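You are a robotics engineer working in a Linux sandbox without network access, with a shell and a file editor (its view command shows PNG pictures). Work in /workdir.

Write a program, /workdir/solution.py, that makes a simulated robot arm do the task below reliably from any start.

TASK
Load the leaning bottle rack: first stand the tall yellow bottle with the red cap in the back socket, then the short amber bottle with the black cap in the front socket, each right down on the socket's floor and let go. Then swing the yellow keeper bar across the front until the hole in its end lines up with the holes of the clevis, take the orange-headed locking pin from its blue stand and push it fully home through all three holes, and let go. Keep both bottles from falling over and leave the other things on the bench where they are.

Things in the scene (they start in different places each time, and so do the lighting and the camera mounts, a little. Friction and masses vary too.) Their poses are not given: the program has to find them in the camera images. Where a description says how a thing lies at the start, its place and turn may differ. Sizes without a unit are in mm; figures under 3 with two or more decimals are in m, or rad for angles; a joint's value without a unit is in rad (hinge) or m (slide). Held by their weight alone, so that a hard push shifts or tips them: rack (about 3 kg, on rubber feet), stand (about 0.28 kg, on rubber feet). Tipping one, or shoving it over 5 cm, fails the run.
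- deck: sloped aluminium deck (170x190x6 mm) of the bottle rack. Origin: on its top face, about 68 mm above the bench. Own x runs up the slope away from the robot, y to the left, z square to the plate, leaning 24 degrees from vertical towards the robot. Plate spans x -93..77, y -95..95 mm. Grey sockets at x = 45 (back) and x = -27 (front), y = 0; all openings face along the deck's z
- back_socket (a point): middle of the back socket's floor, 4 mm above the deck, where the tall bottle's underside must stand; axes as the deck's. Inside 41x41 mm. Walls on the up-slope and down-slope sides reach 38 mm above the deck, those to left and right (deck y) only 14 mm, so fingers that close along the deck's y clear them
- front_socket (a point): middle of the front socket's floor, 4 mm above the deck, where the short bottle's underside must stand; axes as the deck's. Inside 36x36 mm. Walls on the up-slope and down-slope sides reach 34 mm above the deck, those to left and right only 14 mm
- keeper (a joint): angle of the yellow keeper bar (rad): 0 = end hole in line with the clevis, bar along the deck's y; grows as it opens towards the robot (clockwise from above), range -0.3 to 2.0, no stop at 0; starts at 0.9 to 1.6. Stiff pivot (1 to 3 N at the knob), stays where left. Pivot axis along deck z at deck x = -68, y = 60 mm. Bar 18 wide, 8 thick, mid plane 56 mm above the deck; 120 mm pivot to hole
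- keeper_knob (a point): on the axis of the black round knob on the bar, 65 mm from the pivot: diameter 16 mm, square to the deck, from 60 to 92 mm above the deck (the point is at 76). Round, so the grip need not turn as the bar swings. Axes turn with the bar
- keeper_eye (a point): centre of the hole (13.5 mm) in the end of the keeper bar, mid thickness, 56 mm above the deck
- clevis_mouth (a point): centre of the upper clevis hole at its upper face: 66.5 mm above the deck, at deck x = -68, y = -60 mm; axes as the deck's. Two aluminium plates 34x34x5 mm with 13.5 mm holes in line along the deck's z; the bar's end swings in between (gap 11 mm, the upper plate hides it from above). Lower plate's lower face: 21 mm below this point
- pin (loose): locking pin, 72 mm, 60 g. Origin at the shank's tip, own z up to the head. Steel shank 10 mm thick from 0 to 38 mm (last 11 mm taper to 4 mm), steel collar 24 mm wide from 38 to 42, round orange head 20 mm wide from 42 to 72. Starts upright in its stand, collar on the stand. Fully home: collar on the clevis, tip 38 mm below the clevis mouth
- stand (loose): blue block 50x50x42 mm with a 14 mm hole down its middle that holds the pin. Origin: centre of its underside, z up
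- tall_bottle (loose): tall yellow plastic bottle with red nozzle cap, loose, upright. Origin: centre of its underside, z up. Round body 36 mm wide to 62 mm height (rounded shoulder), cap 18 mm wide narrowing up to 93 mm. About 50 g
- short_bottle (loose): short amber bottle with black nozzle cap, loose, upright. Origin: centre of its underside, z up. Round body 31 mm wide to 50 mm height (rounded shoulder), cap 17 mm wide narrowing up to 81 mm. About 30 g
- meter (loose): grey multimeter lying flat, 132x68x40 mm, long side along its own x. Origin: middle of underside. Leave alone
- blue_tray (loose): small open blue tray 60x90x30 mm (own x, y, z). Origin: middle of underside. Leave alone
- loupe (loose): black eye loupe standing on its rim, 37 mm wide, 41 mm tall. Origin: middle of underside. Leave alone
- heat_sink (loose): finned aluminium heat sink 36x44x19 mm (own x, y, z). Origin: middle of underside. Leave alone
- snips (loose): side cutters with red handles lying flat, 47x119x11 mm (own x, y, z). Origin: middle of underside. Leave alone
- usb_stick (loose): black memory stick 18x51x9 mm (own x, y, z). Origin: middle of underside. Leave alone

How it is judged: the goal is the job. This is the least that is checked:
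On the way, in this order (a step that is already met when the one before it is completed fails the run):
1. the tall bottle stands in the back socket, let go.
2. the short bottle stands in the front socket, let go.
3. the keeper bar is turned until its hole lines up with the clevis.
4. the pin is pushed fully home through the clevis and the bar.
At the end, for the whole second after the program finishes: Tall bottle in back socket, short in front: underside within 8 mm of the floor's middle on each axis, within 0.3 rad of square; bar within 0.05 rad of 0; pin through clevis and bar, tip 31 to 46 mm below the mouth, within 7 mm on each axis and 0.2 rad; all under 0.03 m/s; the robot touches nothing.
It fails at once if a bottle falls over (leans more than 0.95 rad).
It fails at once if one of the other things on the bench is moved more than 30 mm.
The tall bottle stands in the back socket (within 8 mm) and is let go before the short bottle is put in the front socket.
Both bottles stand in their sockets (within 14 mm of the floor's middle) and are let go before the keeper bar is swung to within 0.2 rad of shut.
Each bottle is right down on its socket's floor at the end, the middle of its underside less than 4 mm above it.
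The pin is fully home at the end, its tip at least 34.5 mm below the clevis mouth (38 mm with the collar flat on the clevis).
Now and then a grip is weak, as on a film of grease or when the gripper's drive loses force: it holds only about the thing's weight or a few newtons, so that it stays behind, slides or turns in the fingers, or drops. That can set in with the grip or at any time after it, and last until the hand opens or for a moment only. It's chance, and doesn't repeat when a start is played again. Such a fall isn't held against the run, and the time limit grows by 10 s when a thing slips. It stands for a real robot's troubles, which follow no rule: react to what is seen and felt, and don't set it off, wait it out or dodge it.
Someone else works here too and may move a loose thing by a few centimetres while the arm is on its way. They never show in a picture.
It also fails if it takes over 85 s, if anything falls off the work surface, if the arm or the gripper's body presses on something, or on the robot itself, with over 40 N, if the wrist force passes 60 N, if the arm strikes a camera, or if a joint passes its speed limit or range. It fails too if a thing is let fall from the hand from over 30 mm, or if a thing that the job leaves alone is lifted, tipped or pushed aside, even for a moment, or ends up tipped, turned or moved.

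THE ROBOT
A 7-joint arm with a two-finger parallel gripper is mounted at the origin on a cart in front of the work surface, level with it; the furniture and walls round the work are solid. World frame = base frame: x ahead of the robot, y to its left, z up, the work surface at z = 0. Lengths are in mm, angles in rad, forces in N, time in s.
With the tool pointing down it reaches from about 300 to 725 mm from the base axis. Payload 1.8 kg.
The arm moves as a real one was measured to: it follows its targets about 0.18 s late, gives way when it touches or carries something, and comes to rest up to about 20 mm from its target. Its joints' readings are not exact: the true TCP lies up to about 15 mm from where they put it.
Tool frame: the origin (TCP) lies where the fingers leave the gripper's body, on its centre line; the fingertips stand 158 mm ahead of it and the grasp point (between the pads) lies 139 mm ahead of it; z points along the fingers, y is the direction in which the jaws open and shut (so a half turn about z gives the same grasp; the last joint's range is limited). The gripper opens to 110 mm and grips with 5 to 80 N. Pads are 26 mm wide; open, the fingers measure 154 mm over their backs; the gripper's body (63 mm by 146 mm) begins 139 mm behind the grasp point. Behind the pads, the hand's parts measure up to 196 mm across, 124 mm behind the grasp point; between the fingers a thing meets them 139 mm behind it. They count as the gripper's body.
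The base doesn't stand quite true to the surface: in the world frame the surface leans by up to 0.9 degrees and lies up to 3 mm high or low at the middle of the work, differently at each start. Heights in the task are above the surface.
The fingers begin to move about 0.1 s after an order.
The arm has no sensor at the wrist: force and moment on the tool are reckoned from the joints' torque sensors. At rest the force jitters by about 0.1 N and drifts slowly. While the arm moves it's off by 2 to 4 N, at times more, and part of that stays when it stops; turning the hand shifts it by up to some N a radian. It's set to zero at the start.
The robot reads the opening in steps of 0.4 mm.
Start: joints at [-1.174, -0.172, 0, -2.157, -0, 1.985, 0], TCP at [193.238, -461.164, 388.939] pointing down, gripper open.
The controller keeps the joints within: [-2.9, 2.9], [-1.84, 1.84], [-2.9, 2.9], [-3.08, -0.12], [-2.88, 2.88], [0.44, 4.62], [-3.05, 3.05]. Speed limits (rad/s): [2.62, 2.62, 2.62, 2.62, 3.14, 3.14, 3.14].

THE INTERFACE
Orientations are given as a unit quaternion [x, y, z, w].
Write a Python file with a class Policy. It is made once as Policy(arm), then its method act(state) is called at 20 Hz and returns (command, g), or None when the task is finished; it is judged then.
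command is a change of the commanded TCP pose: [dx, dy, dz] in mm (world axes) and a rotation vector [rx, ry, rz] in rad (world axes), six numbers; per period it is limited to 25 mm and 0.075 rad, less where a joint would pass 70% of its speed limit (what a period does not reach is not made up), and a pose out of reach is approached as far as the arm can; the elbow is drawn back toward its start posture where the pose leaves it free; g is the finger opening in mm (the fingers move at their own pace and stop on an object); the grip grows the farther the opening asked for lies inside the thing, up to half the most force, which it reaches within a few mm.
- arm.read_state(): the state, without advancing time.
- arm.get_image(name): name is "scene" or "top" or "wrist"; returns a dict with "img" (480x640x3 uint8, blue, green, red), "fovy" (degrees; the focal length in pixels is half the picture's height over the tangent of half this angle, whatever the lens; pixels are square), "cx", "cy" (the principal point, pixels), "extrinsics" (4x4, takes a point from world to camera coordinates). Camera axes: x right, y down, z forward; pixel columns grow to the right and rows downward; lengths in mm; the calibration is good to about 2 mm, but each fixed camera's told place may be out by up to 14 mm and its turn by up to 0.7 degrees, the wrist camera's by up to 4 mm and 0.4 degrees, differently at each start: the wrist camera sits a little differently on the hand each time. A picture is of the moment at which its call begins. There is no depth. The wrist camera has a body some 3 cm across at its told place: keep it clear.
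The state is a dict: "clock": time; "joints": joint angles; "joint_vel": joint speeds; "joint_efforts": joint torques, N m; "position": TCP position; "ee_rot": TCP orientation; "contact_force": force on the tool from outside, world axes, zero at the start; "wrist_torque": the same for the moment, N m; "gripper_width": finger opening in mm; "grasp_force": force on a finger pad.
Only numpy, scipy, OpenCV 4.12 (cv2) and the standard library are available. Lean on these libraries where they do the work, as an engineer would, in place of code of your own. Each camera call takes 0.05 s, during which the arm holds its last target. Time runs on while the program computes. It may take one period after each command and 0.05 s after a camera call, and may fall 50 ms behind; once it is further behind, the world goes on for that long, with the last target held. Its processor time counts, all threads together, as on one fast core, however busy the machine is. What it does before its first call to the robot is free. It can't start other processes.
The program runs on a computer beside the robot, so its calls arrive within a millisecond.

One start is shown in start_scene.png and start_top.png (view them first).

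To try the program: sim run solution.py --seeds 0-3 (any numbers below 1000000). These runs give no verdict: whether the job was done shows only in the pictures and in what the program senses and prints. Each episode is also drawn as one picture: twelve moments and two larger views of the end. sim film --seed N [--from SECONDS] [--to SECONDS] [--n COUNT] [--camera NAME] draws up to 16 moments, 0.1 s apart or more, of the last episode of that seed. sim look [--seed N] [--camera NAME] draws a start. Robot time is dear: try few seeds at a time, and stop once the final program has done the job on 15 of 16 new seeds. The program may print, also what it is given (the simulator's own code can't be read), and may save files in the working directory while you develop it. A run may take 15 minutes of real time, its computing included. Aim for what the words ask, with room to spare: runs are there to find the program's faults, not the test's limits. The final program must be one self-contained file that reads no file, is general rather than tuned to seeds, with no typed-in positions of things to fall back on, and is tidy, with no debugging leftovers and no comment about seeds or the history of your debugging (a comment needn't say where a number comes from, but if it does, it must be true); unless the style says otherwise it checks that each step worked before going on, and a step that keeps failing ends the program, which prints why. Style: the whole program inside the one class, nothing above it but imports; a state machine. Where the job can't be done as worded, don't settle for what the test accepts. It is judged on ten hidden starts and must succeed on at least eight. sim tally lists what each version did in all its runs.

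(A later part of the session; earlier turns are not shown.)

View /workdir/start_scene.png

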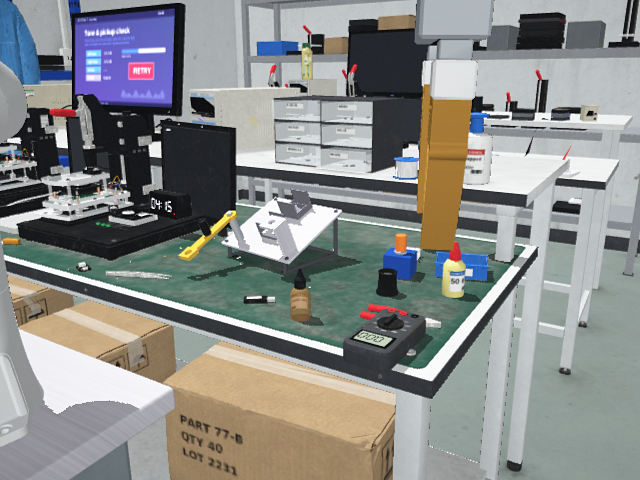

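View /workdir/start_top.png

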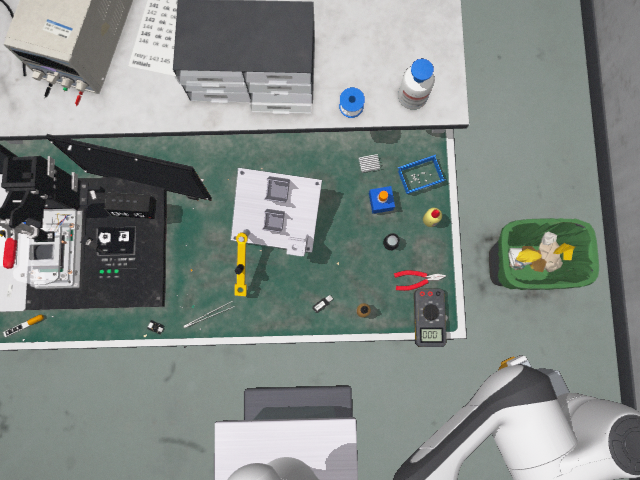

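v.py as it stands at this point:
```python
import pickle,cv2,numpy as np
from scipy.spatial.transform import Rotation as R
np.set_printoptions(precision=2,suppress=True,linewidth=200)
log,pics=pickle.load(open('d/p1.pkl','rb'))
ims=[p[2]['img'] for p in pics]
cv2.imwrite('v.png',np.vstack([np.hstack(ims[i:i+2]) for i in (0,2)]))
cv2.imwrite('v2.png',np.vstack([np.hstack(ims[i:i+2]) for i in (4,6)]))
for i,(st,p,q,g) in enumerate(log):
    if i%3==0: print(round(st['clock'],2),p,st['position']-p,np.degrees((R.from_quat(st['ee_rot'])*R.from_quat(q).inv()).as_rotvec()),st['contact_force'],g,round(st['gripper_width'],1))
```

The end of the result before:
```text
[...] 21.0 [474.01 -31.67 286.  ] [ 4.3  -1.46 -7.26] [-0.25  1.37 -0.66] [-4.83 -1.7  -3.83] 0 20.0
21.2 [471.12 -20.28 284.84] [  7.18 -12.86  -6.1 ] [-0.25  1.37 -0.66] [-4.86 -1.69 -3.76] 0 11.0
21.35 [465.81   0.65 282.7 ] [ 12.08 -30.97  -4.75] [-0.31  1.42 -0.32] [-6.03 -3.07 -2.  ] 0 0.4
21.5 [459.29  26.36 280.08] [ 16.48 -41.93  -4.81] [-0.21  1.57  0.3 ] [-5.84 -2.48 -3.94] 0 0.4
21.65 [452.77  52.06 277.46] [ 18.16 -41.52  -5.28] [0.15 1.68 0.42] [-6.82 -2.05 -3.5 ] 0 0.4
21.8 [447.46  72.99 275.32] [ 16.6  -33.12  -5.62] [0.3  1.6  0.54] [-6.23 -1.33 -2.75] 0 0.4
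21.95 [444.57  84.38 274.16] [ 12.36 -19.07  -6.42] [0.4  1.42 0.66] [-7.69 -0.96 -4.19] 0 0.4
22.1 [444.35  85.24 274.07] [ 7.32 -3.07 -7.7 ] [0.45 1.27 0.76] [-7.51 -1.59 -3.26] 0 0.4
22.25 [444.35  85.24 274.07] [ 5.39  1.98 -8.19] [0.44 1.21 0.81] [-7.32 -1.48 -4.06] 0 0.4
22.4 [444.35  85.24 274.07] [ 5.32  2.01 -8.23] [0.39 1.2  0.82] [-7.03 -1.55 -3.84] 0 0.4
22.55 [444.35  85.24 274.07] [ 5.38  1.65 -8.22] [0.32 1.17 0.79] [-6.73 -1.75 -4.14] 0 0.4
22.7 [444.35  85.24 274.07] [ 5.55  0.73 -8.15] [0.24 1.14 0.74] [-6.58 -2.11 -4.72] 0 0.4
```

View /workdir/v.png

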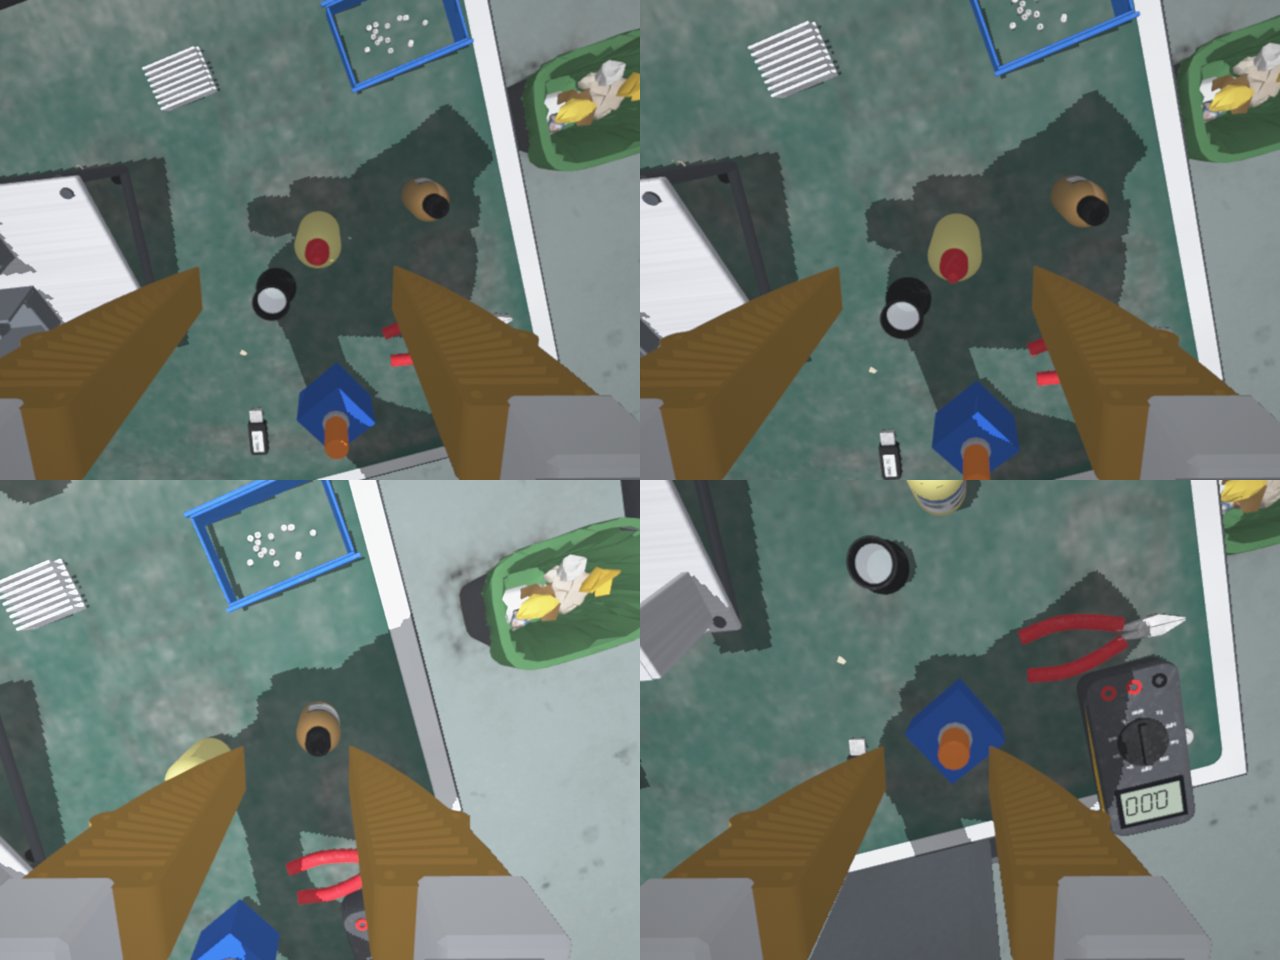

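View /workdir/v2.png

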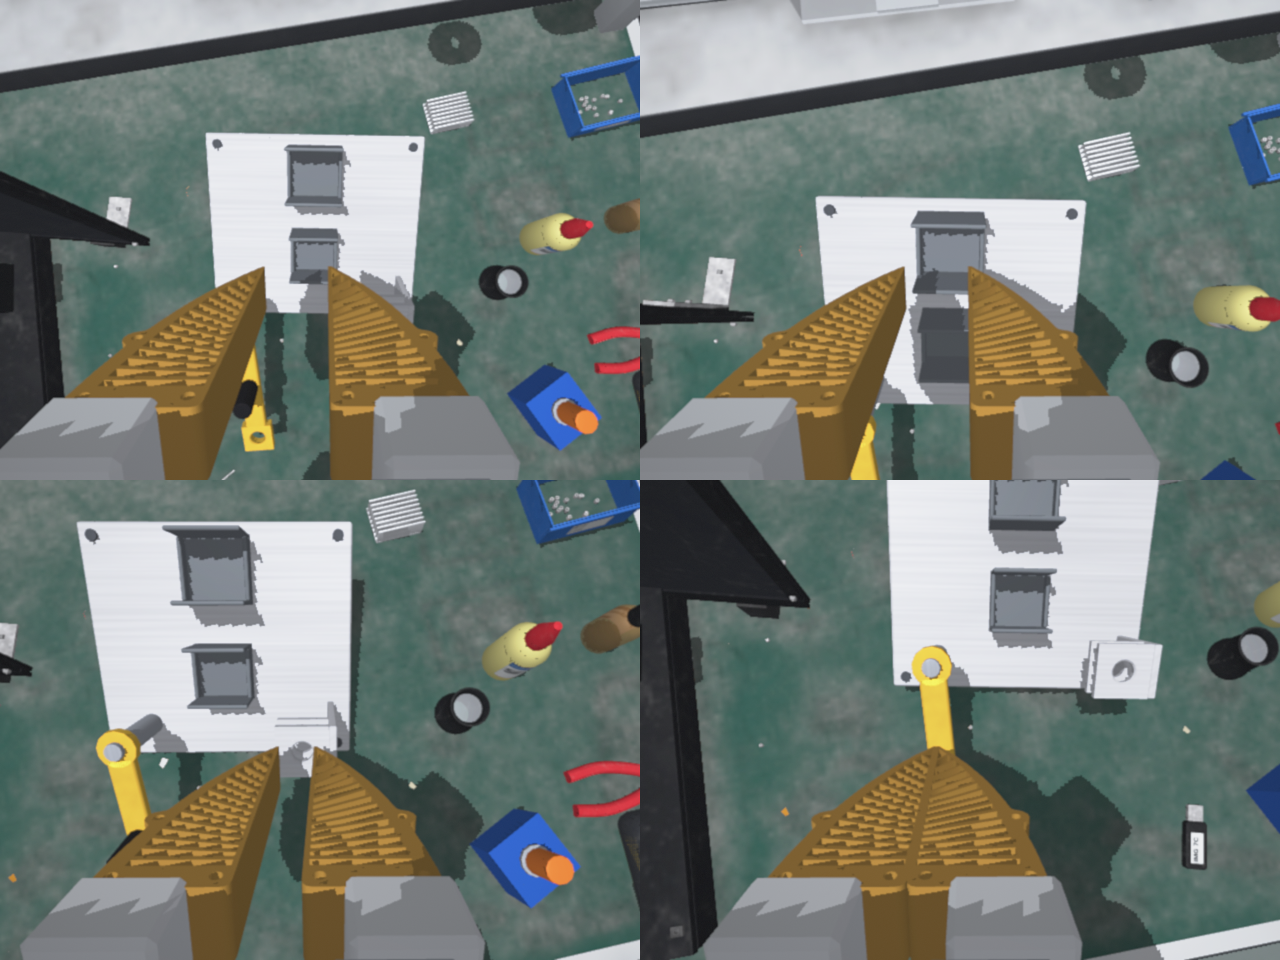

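```bash
cd /workdir; cat > v.py <<'E'
import pickle,cv2,numpy as np,glob
from scipy.spatial.transform import Rotation as R
log,pics=pickle.load(open('d/p1.pkl','rb'))
fs=sorted(glob.glob('d/p0_*'))
def T(st):
    T=np.eye(4);T[:3,:3]=R.from_quat(st['ee_rot']).as_matrix();T[:3,3]=st['position'];return T
d=pickle.load(open(fs[0],'rb'));c=d['wrist'];E=c['extrinsics']@T(d['st']);F=240/np.tan(np.radians(c['fovy'])/2)
def pr(P):
    q=np.asarray(P)@E[:3,:3].T+E[:3,3];return q[...,:2]/q[...,2:]*F+[c['cx'],c['cy']]
S=2.5
im=cv2.resize(c['img'],None,fx=S,fy=S,interpolation=cv2.INTER_CUBIC)
for y in (-55,55):
  for x in (-13,13):
    for z in range(158,0,-10):
        cv2.circle(im,tuple(((pr([x,y,z])+.5)*S).astype(int).tolist()),2,(0,0,255) if x>0 else (255,0,0),-1)
cv2.imwrite('v.png',im[550:])
ims=[cv2.resize(pickle.load(open(f,'rb'))['wrist']['img'][240:],None,fx=1.25,fy=1.25) for f in fs]
cv2.imwrite('v2.png',np.vstack([np.hstack(ims[i:i+2]) for i in (0,2,4,6)]))
E
python3 v.py
```

View /workdir/v.png

View /workdir/v2.png

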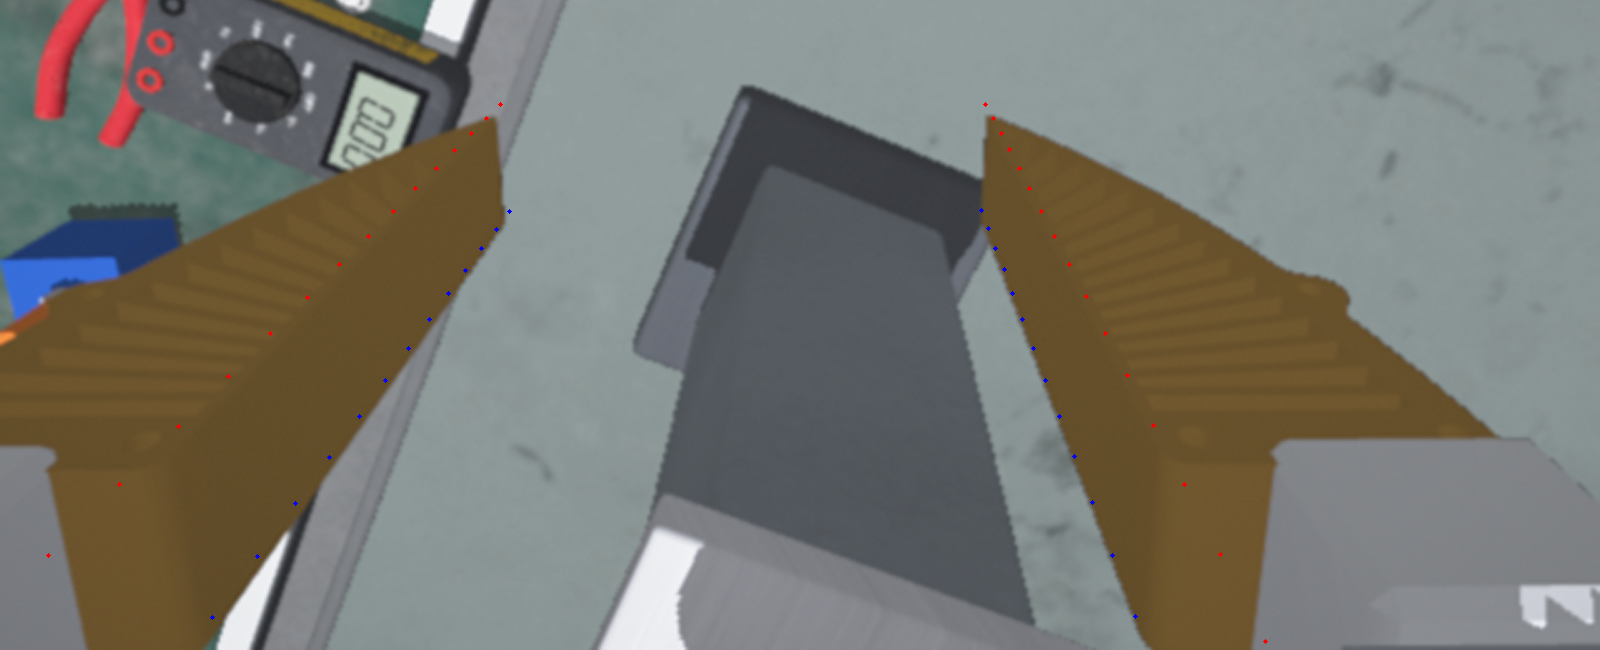

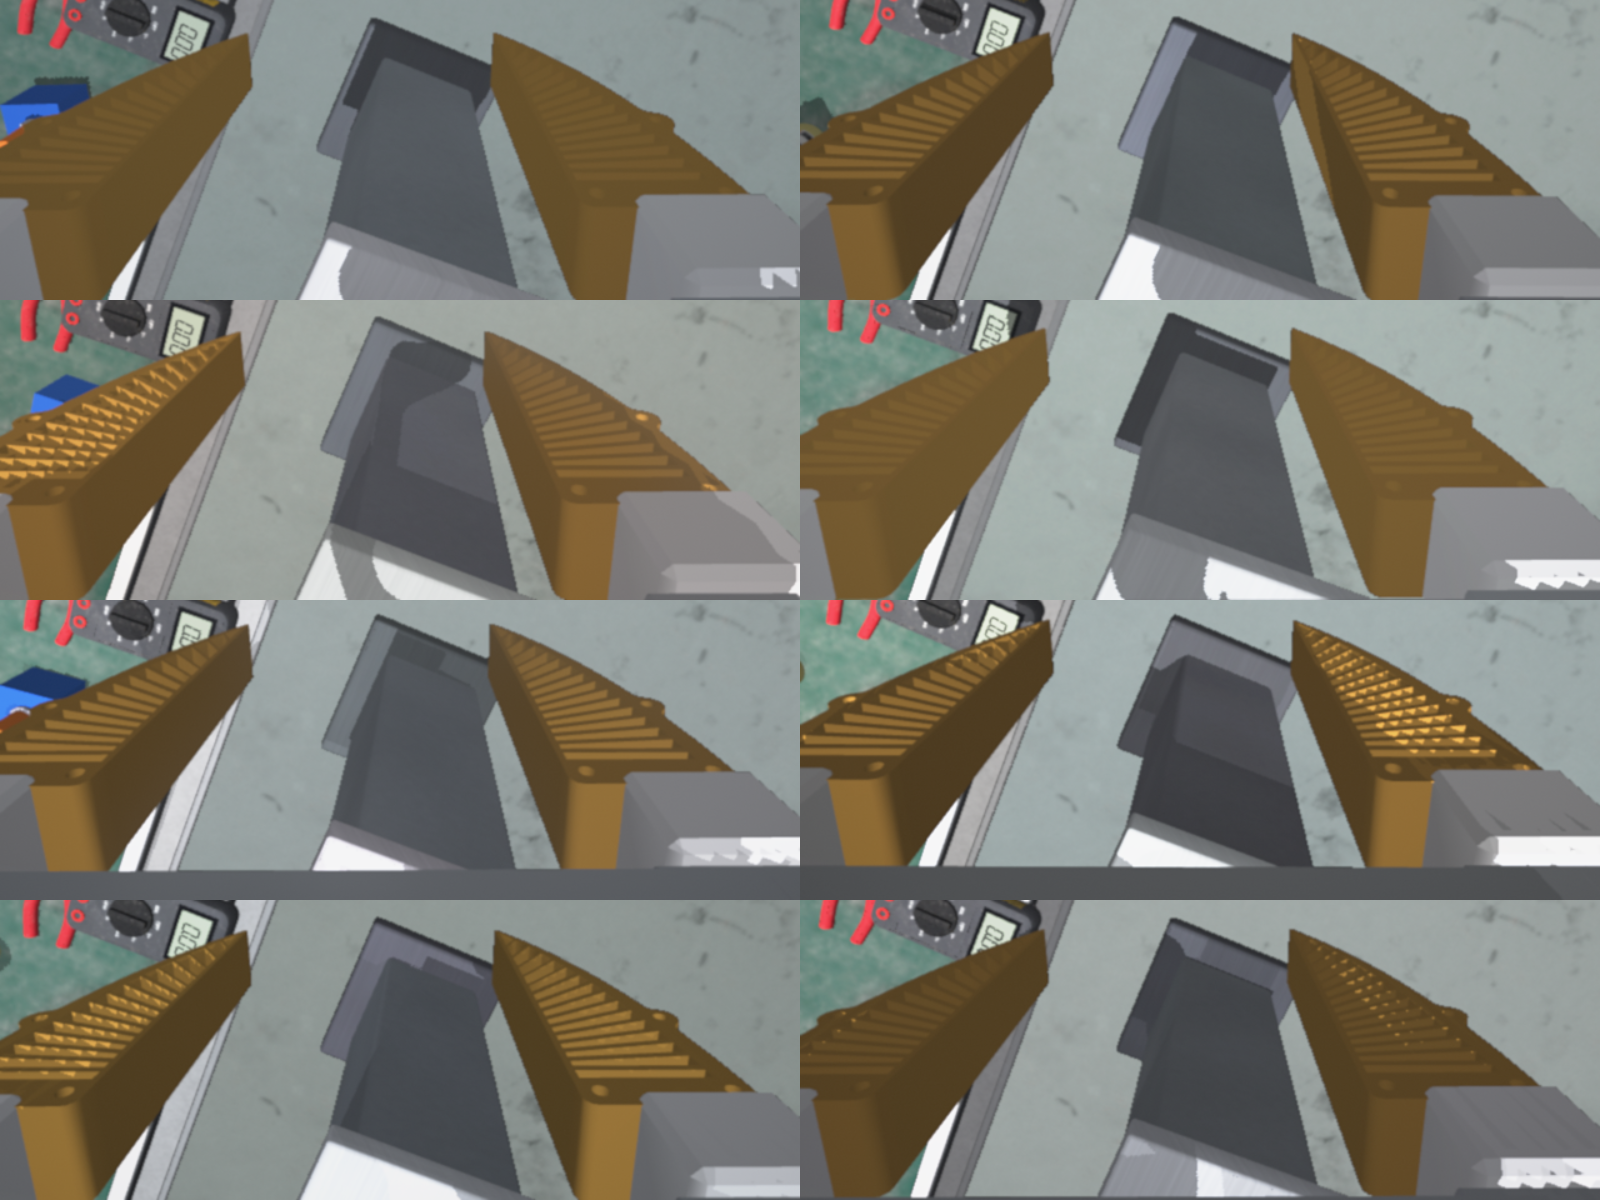

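```bash
cd /workdir; cat > v.py <<'E'
import pickle,cv2,numpy as np,glob
log,pics=pickle.load(open('d/p1.pkl','rb'))
z=lambda i,x,y,w,h,s:cv2.resize(pics[i][2]['img'][y:y+h,x:x+w],None,fx=s,fy=s,interpolation=cv2.INTER_CUBIC)
cv2.imwrite('v.png',np.vstack([np.hstack([z(6,70,30,290,280,3),z(7,240,0,290,280,3)]),np.hstack([z(5,165,170,290,140,3),z(4,170,330,290,140,3)])]))
cv2.imwrite('v2.png',np.vstack([np.hstack([z(1,265,195,100,100,5),z(2,270,200,100,100,5),z(3,265,205,100,100,5)]),np.hstack([z(6,470,120,100,100,5),z(5,540,260,100,100,5),z(6,480,330,100,100,5)])]))
E
python3 v.py
```

View /workdir/v.png

View /workdir/v2.png

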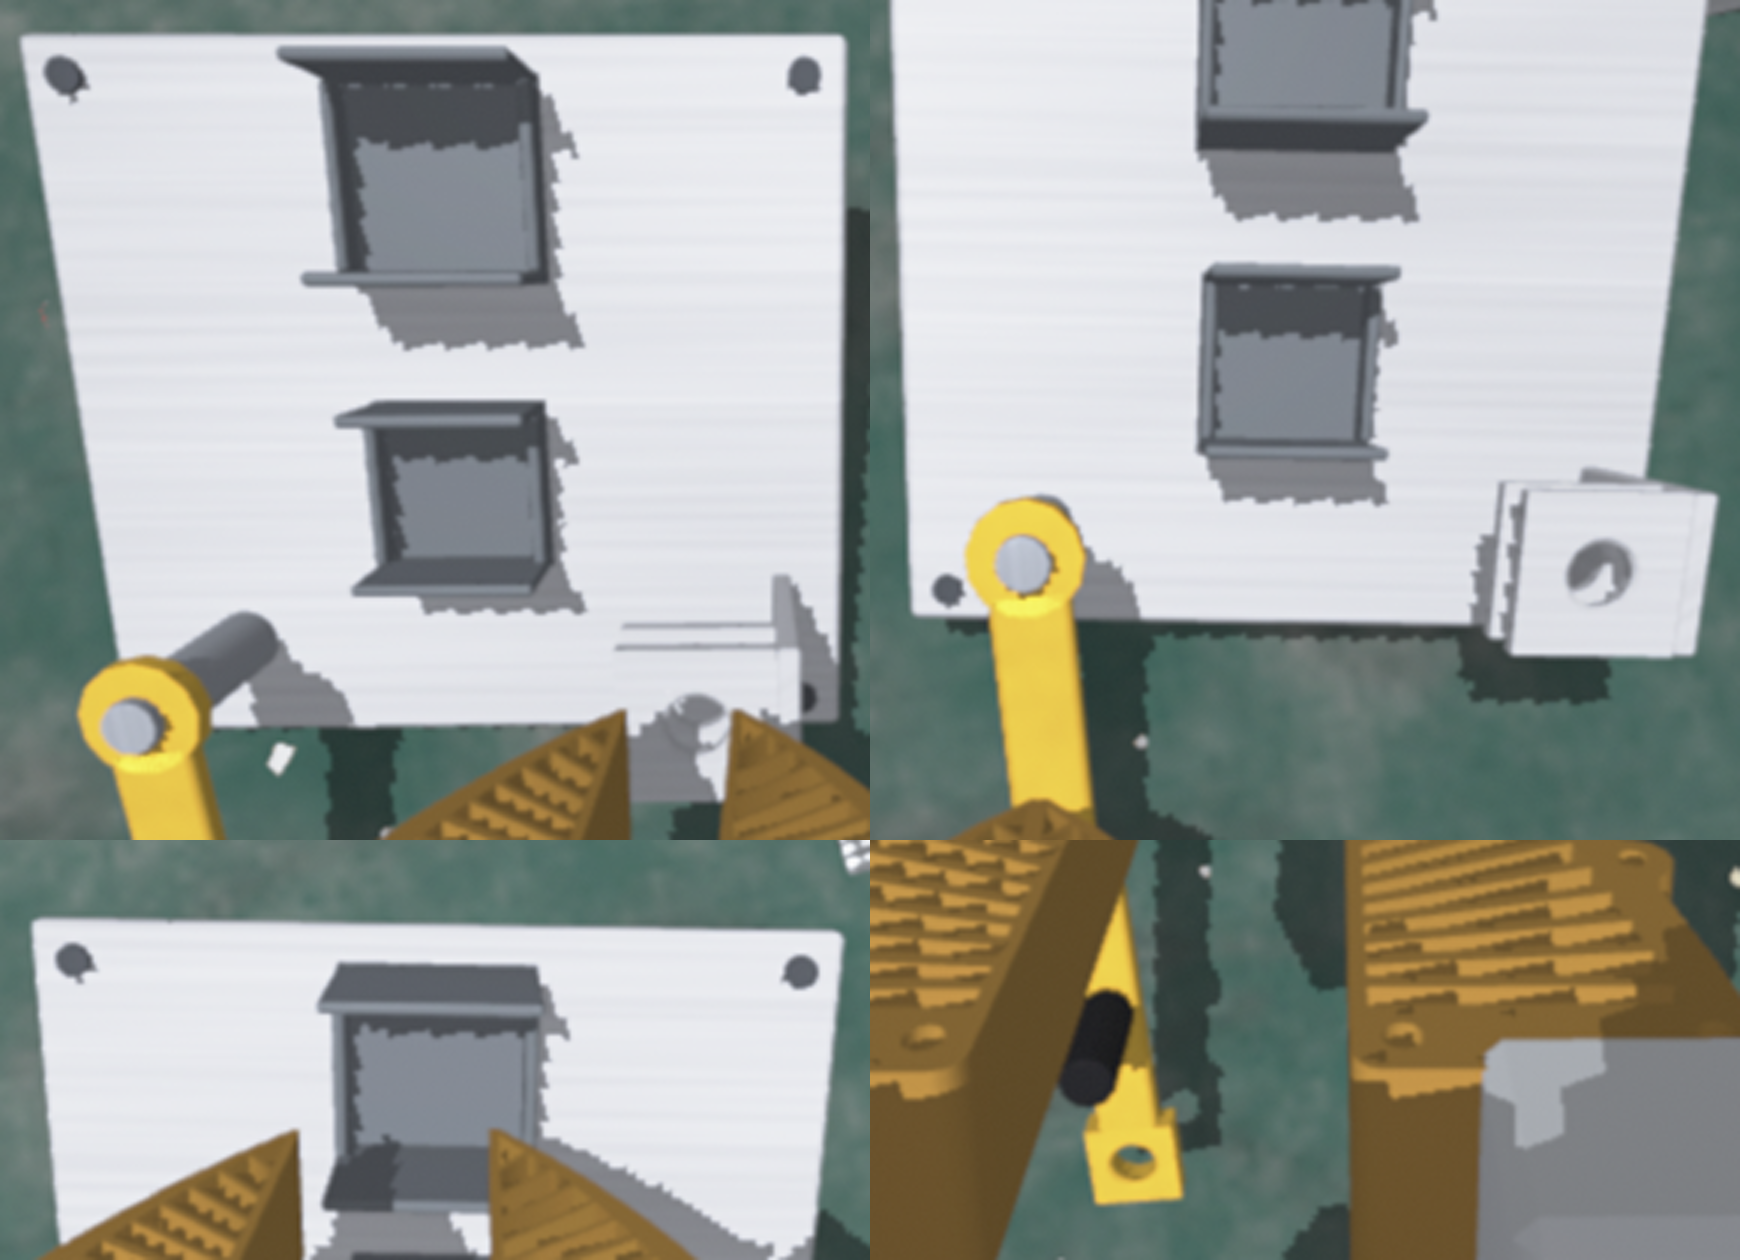

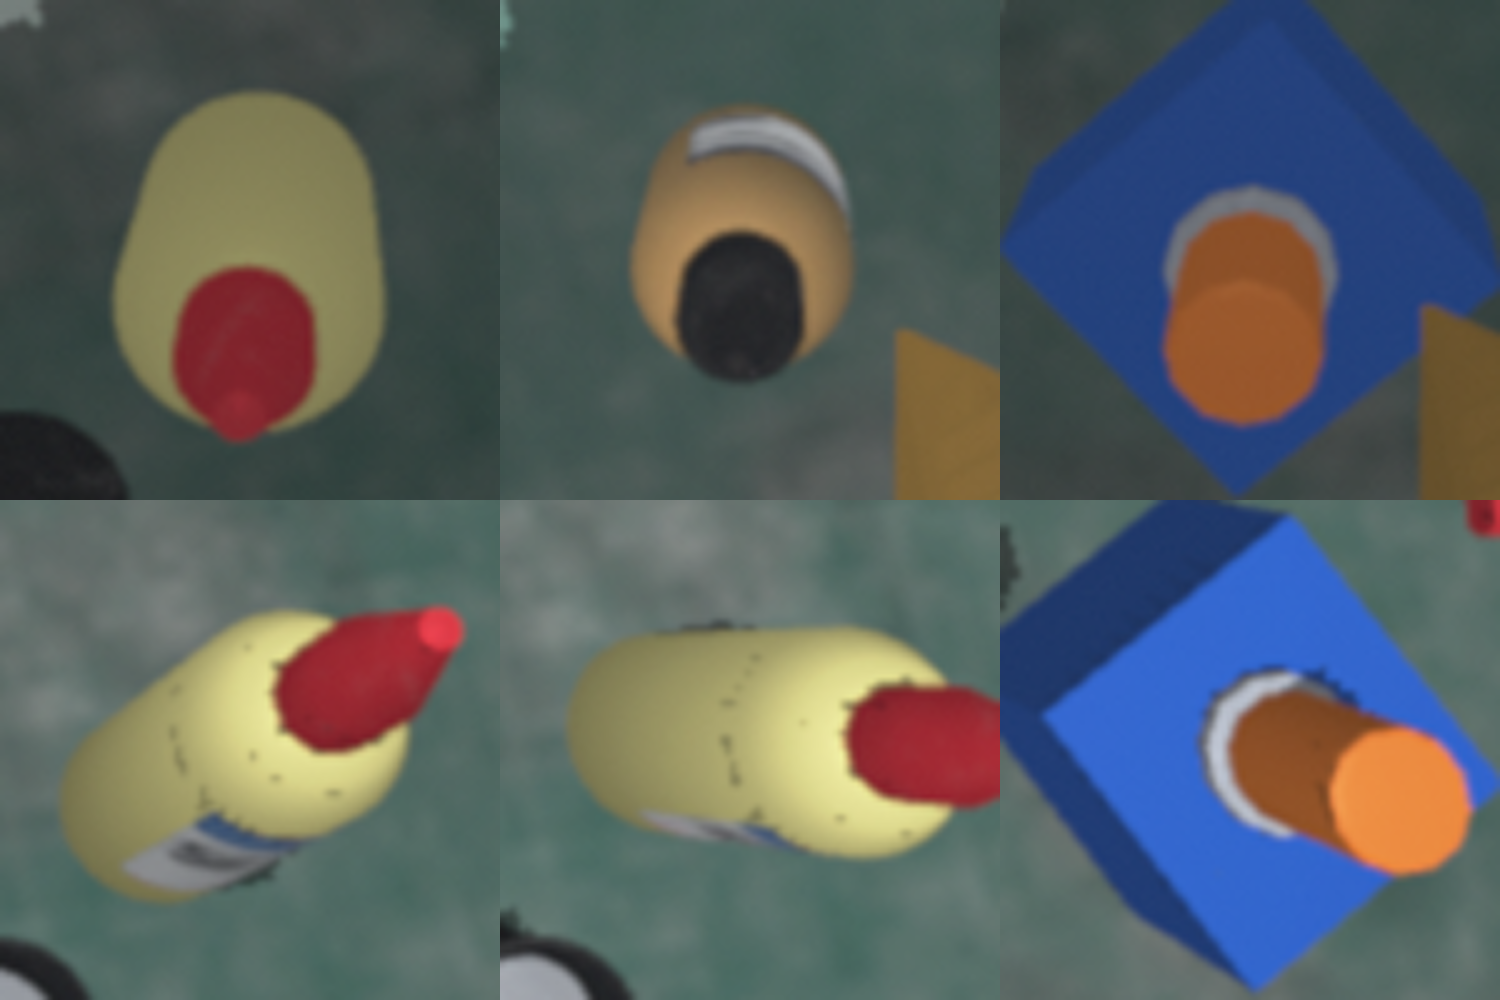

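```bash
cd /workdir; cat > lib.py <<'E'
import cv2, numpy as np, pickle, glob
from scipy.optimize import least_squares
from scipy.spatial.transform import Rotation
from types import SimpleNamespace
np.set_printoptions(precision=2,suppress=True,linewidth=200)
COL={'finger':((10,105,30),(24,255,255)),'lemon':((22,60,50),(40,175,255)),'red':((168,130,50),(186,255,255)),
 'amber':((9,75,40),(23,200,255)),'black':((0,0,0),(180,255,58)),'orange':((6,150,60),(17,255,255)),'white':((0,0,105),(180,38,255)),
 'bar':((19,130,70),(32,255,255)),'grey':((0,0,30),(180,70,165)),'steel':((0,0,70),(180,70,255))}
def mask(hsv,name):
    lo,hi=COL[name];m=cv2.inRange(hsv,lo,hi)
    if hi[0]>180: m|=cv2.inRange(hsv,(0,)+lo[1:],(hi[0]-180,)+hi[1:])
    return m>0
def pose(t=(0,0,0),r=(0,0,0)):
    T=np.eye(4);T[:3,:3]=cv2.Rodrigues(np.array(r,float))[0];T[:3,3]=t;return T
def tool(st):
    T=np.eye(4);T[:3,:3]=Rotation.from_quat(st['ee_rot']).as_matrix();T[:3,3]=st['position'];return T
def view(c,st):
    f=240/np.tan(np.radians(c['fovy'])/2)
    return SimpleNamespace(img=c['img'],f=f,c=np.array([c['cx'],c['cy']]),E=c['extrinsics'].copy(),T=tool(st),w=st['gripper_width'])
def project(v,T,P):
    M=v.E@T;q=P@M[:3,:3].T+M[:3,3];return q[...,:2]/q[...,2:]*v.f+v.c
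def lathe(prof,at=(0,0),n=32):
    a=np.linspace(0,2*np.pi,n,endpoint=False)
    return np.vstack([np.c_[at[0]+r*np.cos(a),at[1]+r*np.sin(a),a*0+z] for r,z in prof])
def box(x,y,z): return np.array([(a,b,c) for a in x for b in y for c in z],float)
def outline(v,T,P,step=4):
    uv=project(v,T,P);i=cv2.convexHull(uv.astype('f'),returnPoints=False)[:,0];i=np.r_[i,i[0]]
    d=np.diff(uv[i],axis=0);L=np.linalg.norm(d,axis=1)+1e-9;s=np.r_[0,np.cumsum(L)]
    at=np.arange(step/2,s[-1],step);k=np.searchsorted(s,at)-1;u=((at-s[k])/L[k])[:,None]
    return P[i[k]]*(1-u)+P[i[k+1]]*u, np.c_[d[k,1],-d[k,0]]/L[k,None], uv[i[:-1]]
def edges(v,uv,n,col,reach):
    s=np.arange(-reach-3,reach+4.);g=(uv[:,None]+s[:,None]*n[:,None]).astype('f')
    strip=cv2.remap(v.img,g[...,0],g[...,1],cv2.INTER_LINEAR,borderMode=cv2.BORDER_REPLICATE)
    m=mask(cv2.cvtColor(strip,cv2.COLOR_BGR2HSV),col);f=strip.astype('f')
    G=np.linalg.norm(f[:,2:]-f[:,:-2],axis=2)
    g0,gl,gr=G[:,2:-2],G[:,1:-3],G[:,3:-1]
    ok=(g0>=gl)&(g0>gr)&(g0>10)&m[:,1:-5]&~m[:,5:-1]
    sc=ok*np.sqrt(g0)*np.exp(-.5*(s[3:-3]/reach)**2);k=sc.argmax(1);j=np.arange(len(k))
    a,b,c=gl[j,k],g0[j,k],gr[j,k]
    return s[3:-3][k]+.5*(a-c)/np.minimum(a-2*b+c,-1e-3), sc[j,k]>0
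def match(v,T,parts,cover,reach,step=4):
    cover=cover.copy();out=[];tot=0
    for P,col in parts:
        Q,n,poly=outline(v,T,P,step)
        if col:
            uv=project(v,T,Q);px=np.round(uv).astype(int)
            ok=(px>=3).all(1)&(px<(637,477)).all(1);ok[ok]=cover[px[ok,1],px[ok,0]]==0
            if ok.any():
                d,f=edges(v,uv[ok],n[ok],col,reach);tot+=ok.sum()
                out.append(np.c_[Q[ok],n[ok],uv[ok]+d[:,None]*n[ok]][f])
        poly=np.round(poly).astype(np.int32);cv2.fillConvexPoly(cover,poly,1);cv2.polylines(cover,[poly],True,1,3)
    return np.vstack(out+[np.zeros((0,7))]),tot
def fit(v,parts,place,sigma,cover,reaches,x=None,step=4):
    sigma=np.array(sigma,float);x=np.zeros(len(sigma)) if x is None else x/sigma
    for reach in reaches:
        M,tot=match(v,place(x*sigma),parts,cover,reach,step)
        err=lambda x:((project(v,place(x*sigma),M[:,:3])-M[:,5:])*M[:,3:5]).sum(1)
        k=max(.5,reach/4)
        def res(x):
            e=err(x)/k;return np.r_[np.sign(e)*np.sqrt(np.log1p(e*e))*.6,x]
        x=least_squares(res,x,method='lm',xtol=1e-3,ftol=1e-3).x
    e=err(x);return x*sigma,(np.abs(e)<1).sum()/max(tot,1),M,e
def draw(v,T,parts,M=None,S=3,roi=None):
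    im=cv2.resize(v.img,None,fx=S,fy=S,interpolation=cv2.INTER_CUBIC)
    for P,c in parts:
        cv2.polylines(im,[np.round(((outline(v,T,P)[2]+.5)*S-.5)*16).astype(np.int32)],True,(255,0,255),1,cv2.LINE_AA,4)
    if M is not None:
        for q in M[:,5:]: cv2.circle(im,tuple(np.round((q+.5)*S-.5).astype(int).tolist()),1,(0,255,0),-1)
    if roi is not None: x,y,w,h=roi;im=im[y*S:(y+h)*S,x*S:(x+w)*S]
    return im
E
cat > fing.py <<'E'
from lib import *
# bundle: finger back profile + per-start mount error
log,pics=pickle.load(open('d/p1.pkl','rb'))
V=[];
for i,f in enumerate(sorted(glob.glob('d/p0_*'))):
    d=pickle.load(open(f,'rb'));v=view(d['wrist'],d['st']);v.k=i;v.w=110;V.append(v)
for j,w in((0,110),(2,60),(3,60),(4,36),(6,20)):
    v=view(pics[j][2],pics[j][1]);v.k=0;v.w=w;V.append(v)
Z=np.array([158,150,135,120,105,92.]);
def model(g,w,sg):
    t=g[:6];hw=g[6];z=Z.copy();z[0]=158
    P=[(hw,sg*(w/2+g[7]+t[i]),z[i]) for i in range(6)]+[(-hw,sg*(w/2+g[7]),158),(-hw,sg*(w/2+g[7]),60),(hw,sg*(w/2+g[7]),158)]
    return np.array(P)
segs=[(0,1),(1,2),(2,3),(3,4),(4,5),(6,7),(8,6)]
g0=np.array([1.5,5,10,15,19,22,13,0.]);g=g0.copy();X=np.zeros((8,6))
def pts(g,v):
    out=[];nn=[]
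    for sg in(-1,1):
        P=model(g,v.w,sg)
        for a,b in segs:
            if (a,b) in[(6,7),(8,6)] and sg==1 and v.w<50: continue
            u=np.linspace(.15,.85,{(6,7):20,(8,6):8}.get((a,b),5))[:,None];out.append(P[a]*(1-u)+P[b]*u);nn.append(np.tile((P[b]-P[a])*(sg if (a,b) in[(6,7),(8,6)] else -sg),(len(u),1)))
    return np.vstack(out),np.vstack(nn)
def place(v,x): 
    C=np.linalg.inv(v.E);return C@np.linalg.inv(pose(x[:3],x[3:]))@v.E@v.T
sig=np.array([2,2,2,.004,.004,.004])
for reach in(14,10,6,3,2,2):
    obs=[]
    for v in V:
        P,D=pts(g,v);T=place(v,X[v.k]);uv=project(v,T,P);d=project(v,T,P+D*.01)-uv;n=np.c_[d[:,1],-d[:,0]];n/=np.linalg.norm(n,axis=1)[:,None]
        cen=project(v,T,np.c_[P[:,0]*0,np.sign(P[:,1])*(v.w/2+.5),P[:,2]-8]);n*=np.sign(((uv-cen)*n).sum(1))[:,None]
        d,ok=edges(v,uv,n,'finger',reach);obs.append((uv+d[:,None]*n,n,ok))
    def res(p):
        g=p[:8];X=p[8:].reshape(8,6)*sig;r=[]
        for v,(q,n,ok) in zip(V,obs): r.append((((project(v,place(v,X[v.k]),pts(g,v)[0])-q)*n).sum(1))[ok]/.5)
        return np.r_[np.concatenate(r),p[8:],(g-g0)/[10,10,10,10,10,10,1,.5]]
    r=least_squares(res,np.r_[g,(X/sig).ravel()],loss='soft_l1',max_nfev=15);g=r.x[:8];X=r.x[8:].reshape(8,6)*sig
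    print(reach,g,np.median(np.abs(r.fun))*.5,[o[2].mean().round(2) for o in obs])
print(X*[1,1,1,57.3,57.3,57.3],np.linalg.norm(X[:,:3],axis=1))
ims=[]
for v,(q,n,ok) in list(zip(V,obs))[::3]:
    im=cv2.resize(v.img,None,fx=2,fy=2)
    for a in project(v,place(v,X[v.k]),pts(g,v)[0]): cv2.circle(im,tuple(((a+.5)*2).astype(int).tolist()),1,(255,0,255),-1)
    for a in q[ok]: cv2.circle(im,tuple(((a+.5)*2).astype(int).tolist()),1,(0,255,0),-1)
    ims.append(im[500:860])
cv2.imwrite('v.png',np.vstack(ims))
E
time python3 fing.py
```

View /workdir/v.png

```text
14 [ 1.14  5.55 13.25 19.8  25.21 29.45 12.86 -0.29] 0.1515598976983492 [np.float64(0.99), np.float64(0.97), np.float64(0.94), np.float64(0.99), np.float64(0.96), np.float64(0.92), np.float64(0.97), np.float64(0.96), np.float64(0.99), np.float64(1.0), np.float64(1.0), np.float64(0.96), np.float64(0.95)]
10 [ 2.02  7.11 15.15 21.79 27.42 31.45 12.66 -0.29] 0.12491989700843725 [np.float64(1.0), np.float64(0.99), np.float64(0.97), np.float64(0.99), np.float64(0.94), np.float64(0.96), np.float64(0.97), np.float64(0.96), np.float64(1.0), np.float64(1.0), np.float64(0.97), np.float64(0.97), np.float64(0.97)]
6 [ 2.39  7.37 15.39 22.01 27.61 31.51 12.62 -0.3 ] 0.10818585622395926 [np.float64(1.0), np.float64(0.99), np.float64(0.99), np.float64(0.97), np.float64(0.95), np.float64(0.99), np.float64(0.99), np.float64(0.94), np.float64(1.0), np.float64(0.99), np.float64(0.99), np.float64(0.96), np.float64(0.97)]
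3 [ 2.42  7.37 15.42 22.01 27.61 31.49 12.62 -0.29] 0.10938778279297265 [np.float64(0.98), np.float64(1.0), np.float64(1.0), np.float64(0.98), np.float64(0.94), np.float64(0.99), np.float64(0.98), np.float64(0.95), np.float64(1.0), np.float64(0.99), np.float64(0.99), np.float64(0.95), np.float64(0.97)]
2 [ 2.43  7.36 15.43 22.01 27.62 31.5  12.62 -0.29] 0.11105794475085007 [np.float64(0.98), np.float64(1.0), np.float64(1.0), np.float64(0.99), np.float64(0.94), np.float64(0.99), np.float64(0.99), np.float64(0.95), np.float64(1.0), np.float64(0.99), np.float64(0.99), np.float64(0.94), np.float64(0.97)]
2 [ 2.43  7.35 15.42 22.   27.61 31.48 12.62 -0.29] 0.1125677087645224 [np.float64(0.98), np.float64(1.0), np.float64(1.0), np.float64(0.99), np.float64(0.96), np.float64(0.99), np.float64(0.99), np.float64(0.95), np.float64(1.0), np.float64(0.99), np.float64(0.99), np.float64(0.94), np.float64(0.97)]
[[-0.72 -2.24  1.79  0.07  0.28  0.2 ]
 [ 0.55 -3.02  1.22 -0.07 -0.12 -0.28]
 [ 3.3  -1.79  2.4   0.01  0.13  0.04]
 [ 0.35 -0.44  4.04 -0.01  0.18 -0.03]
 [ 0.99  1.39 -0.2   0.01  0.03  0.17]
 [ 0.03  2.83  1.78 -0.06 -0.03 -0.22]
 [-0.31 -0.8   5.26  0.1   0.07  0.08]
 [ 2.27 -0.27  3.1   0.12 -0.07  0.11]] [2.96 3.31 4.45 4.08 1.72 3.35 5.33 3.85]

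real	0m7.209s
user	0m16.757s
sys	0m0.141s
```

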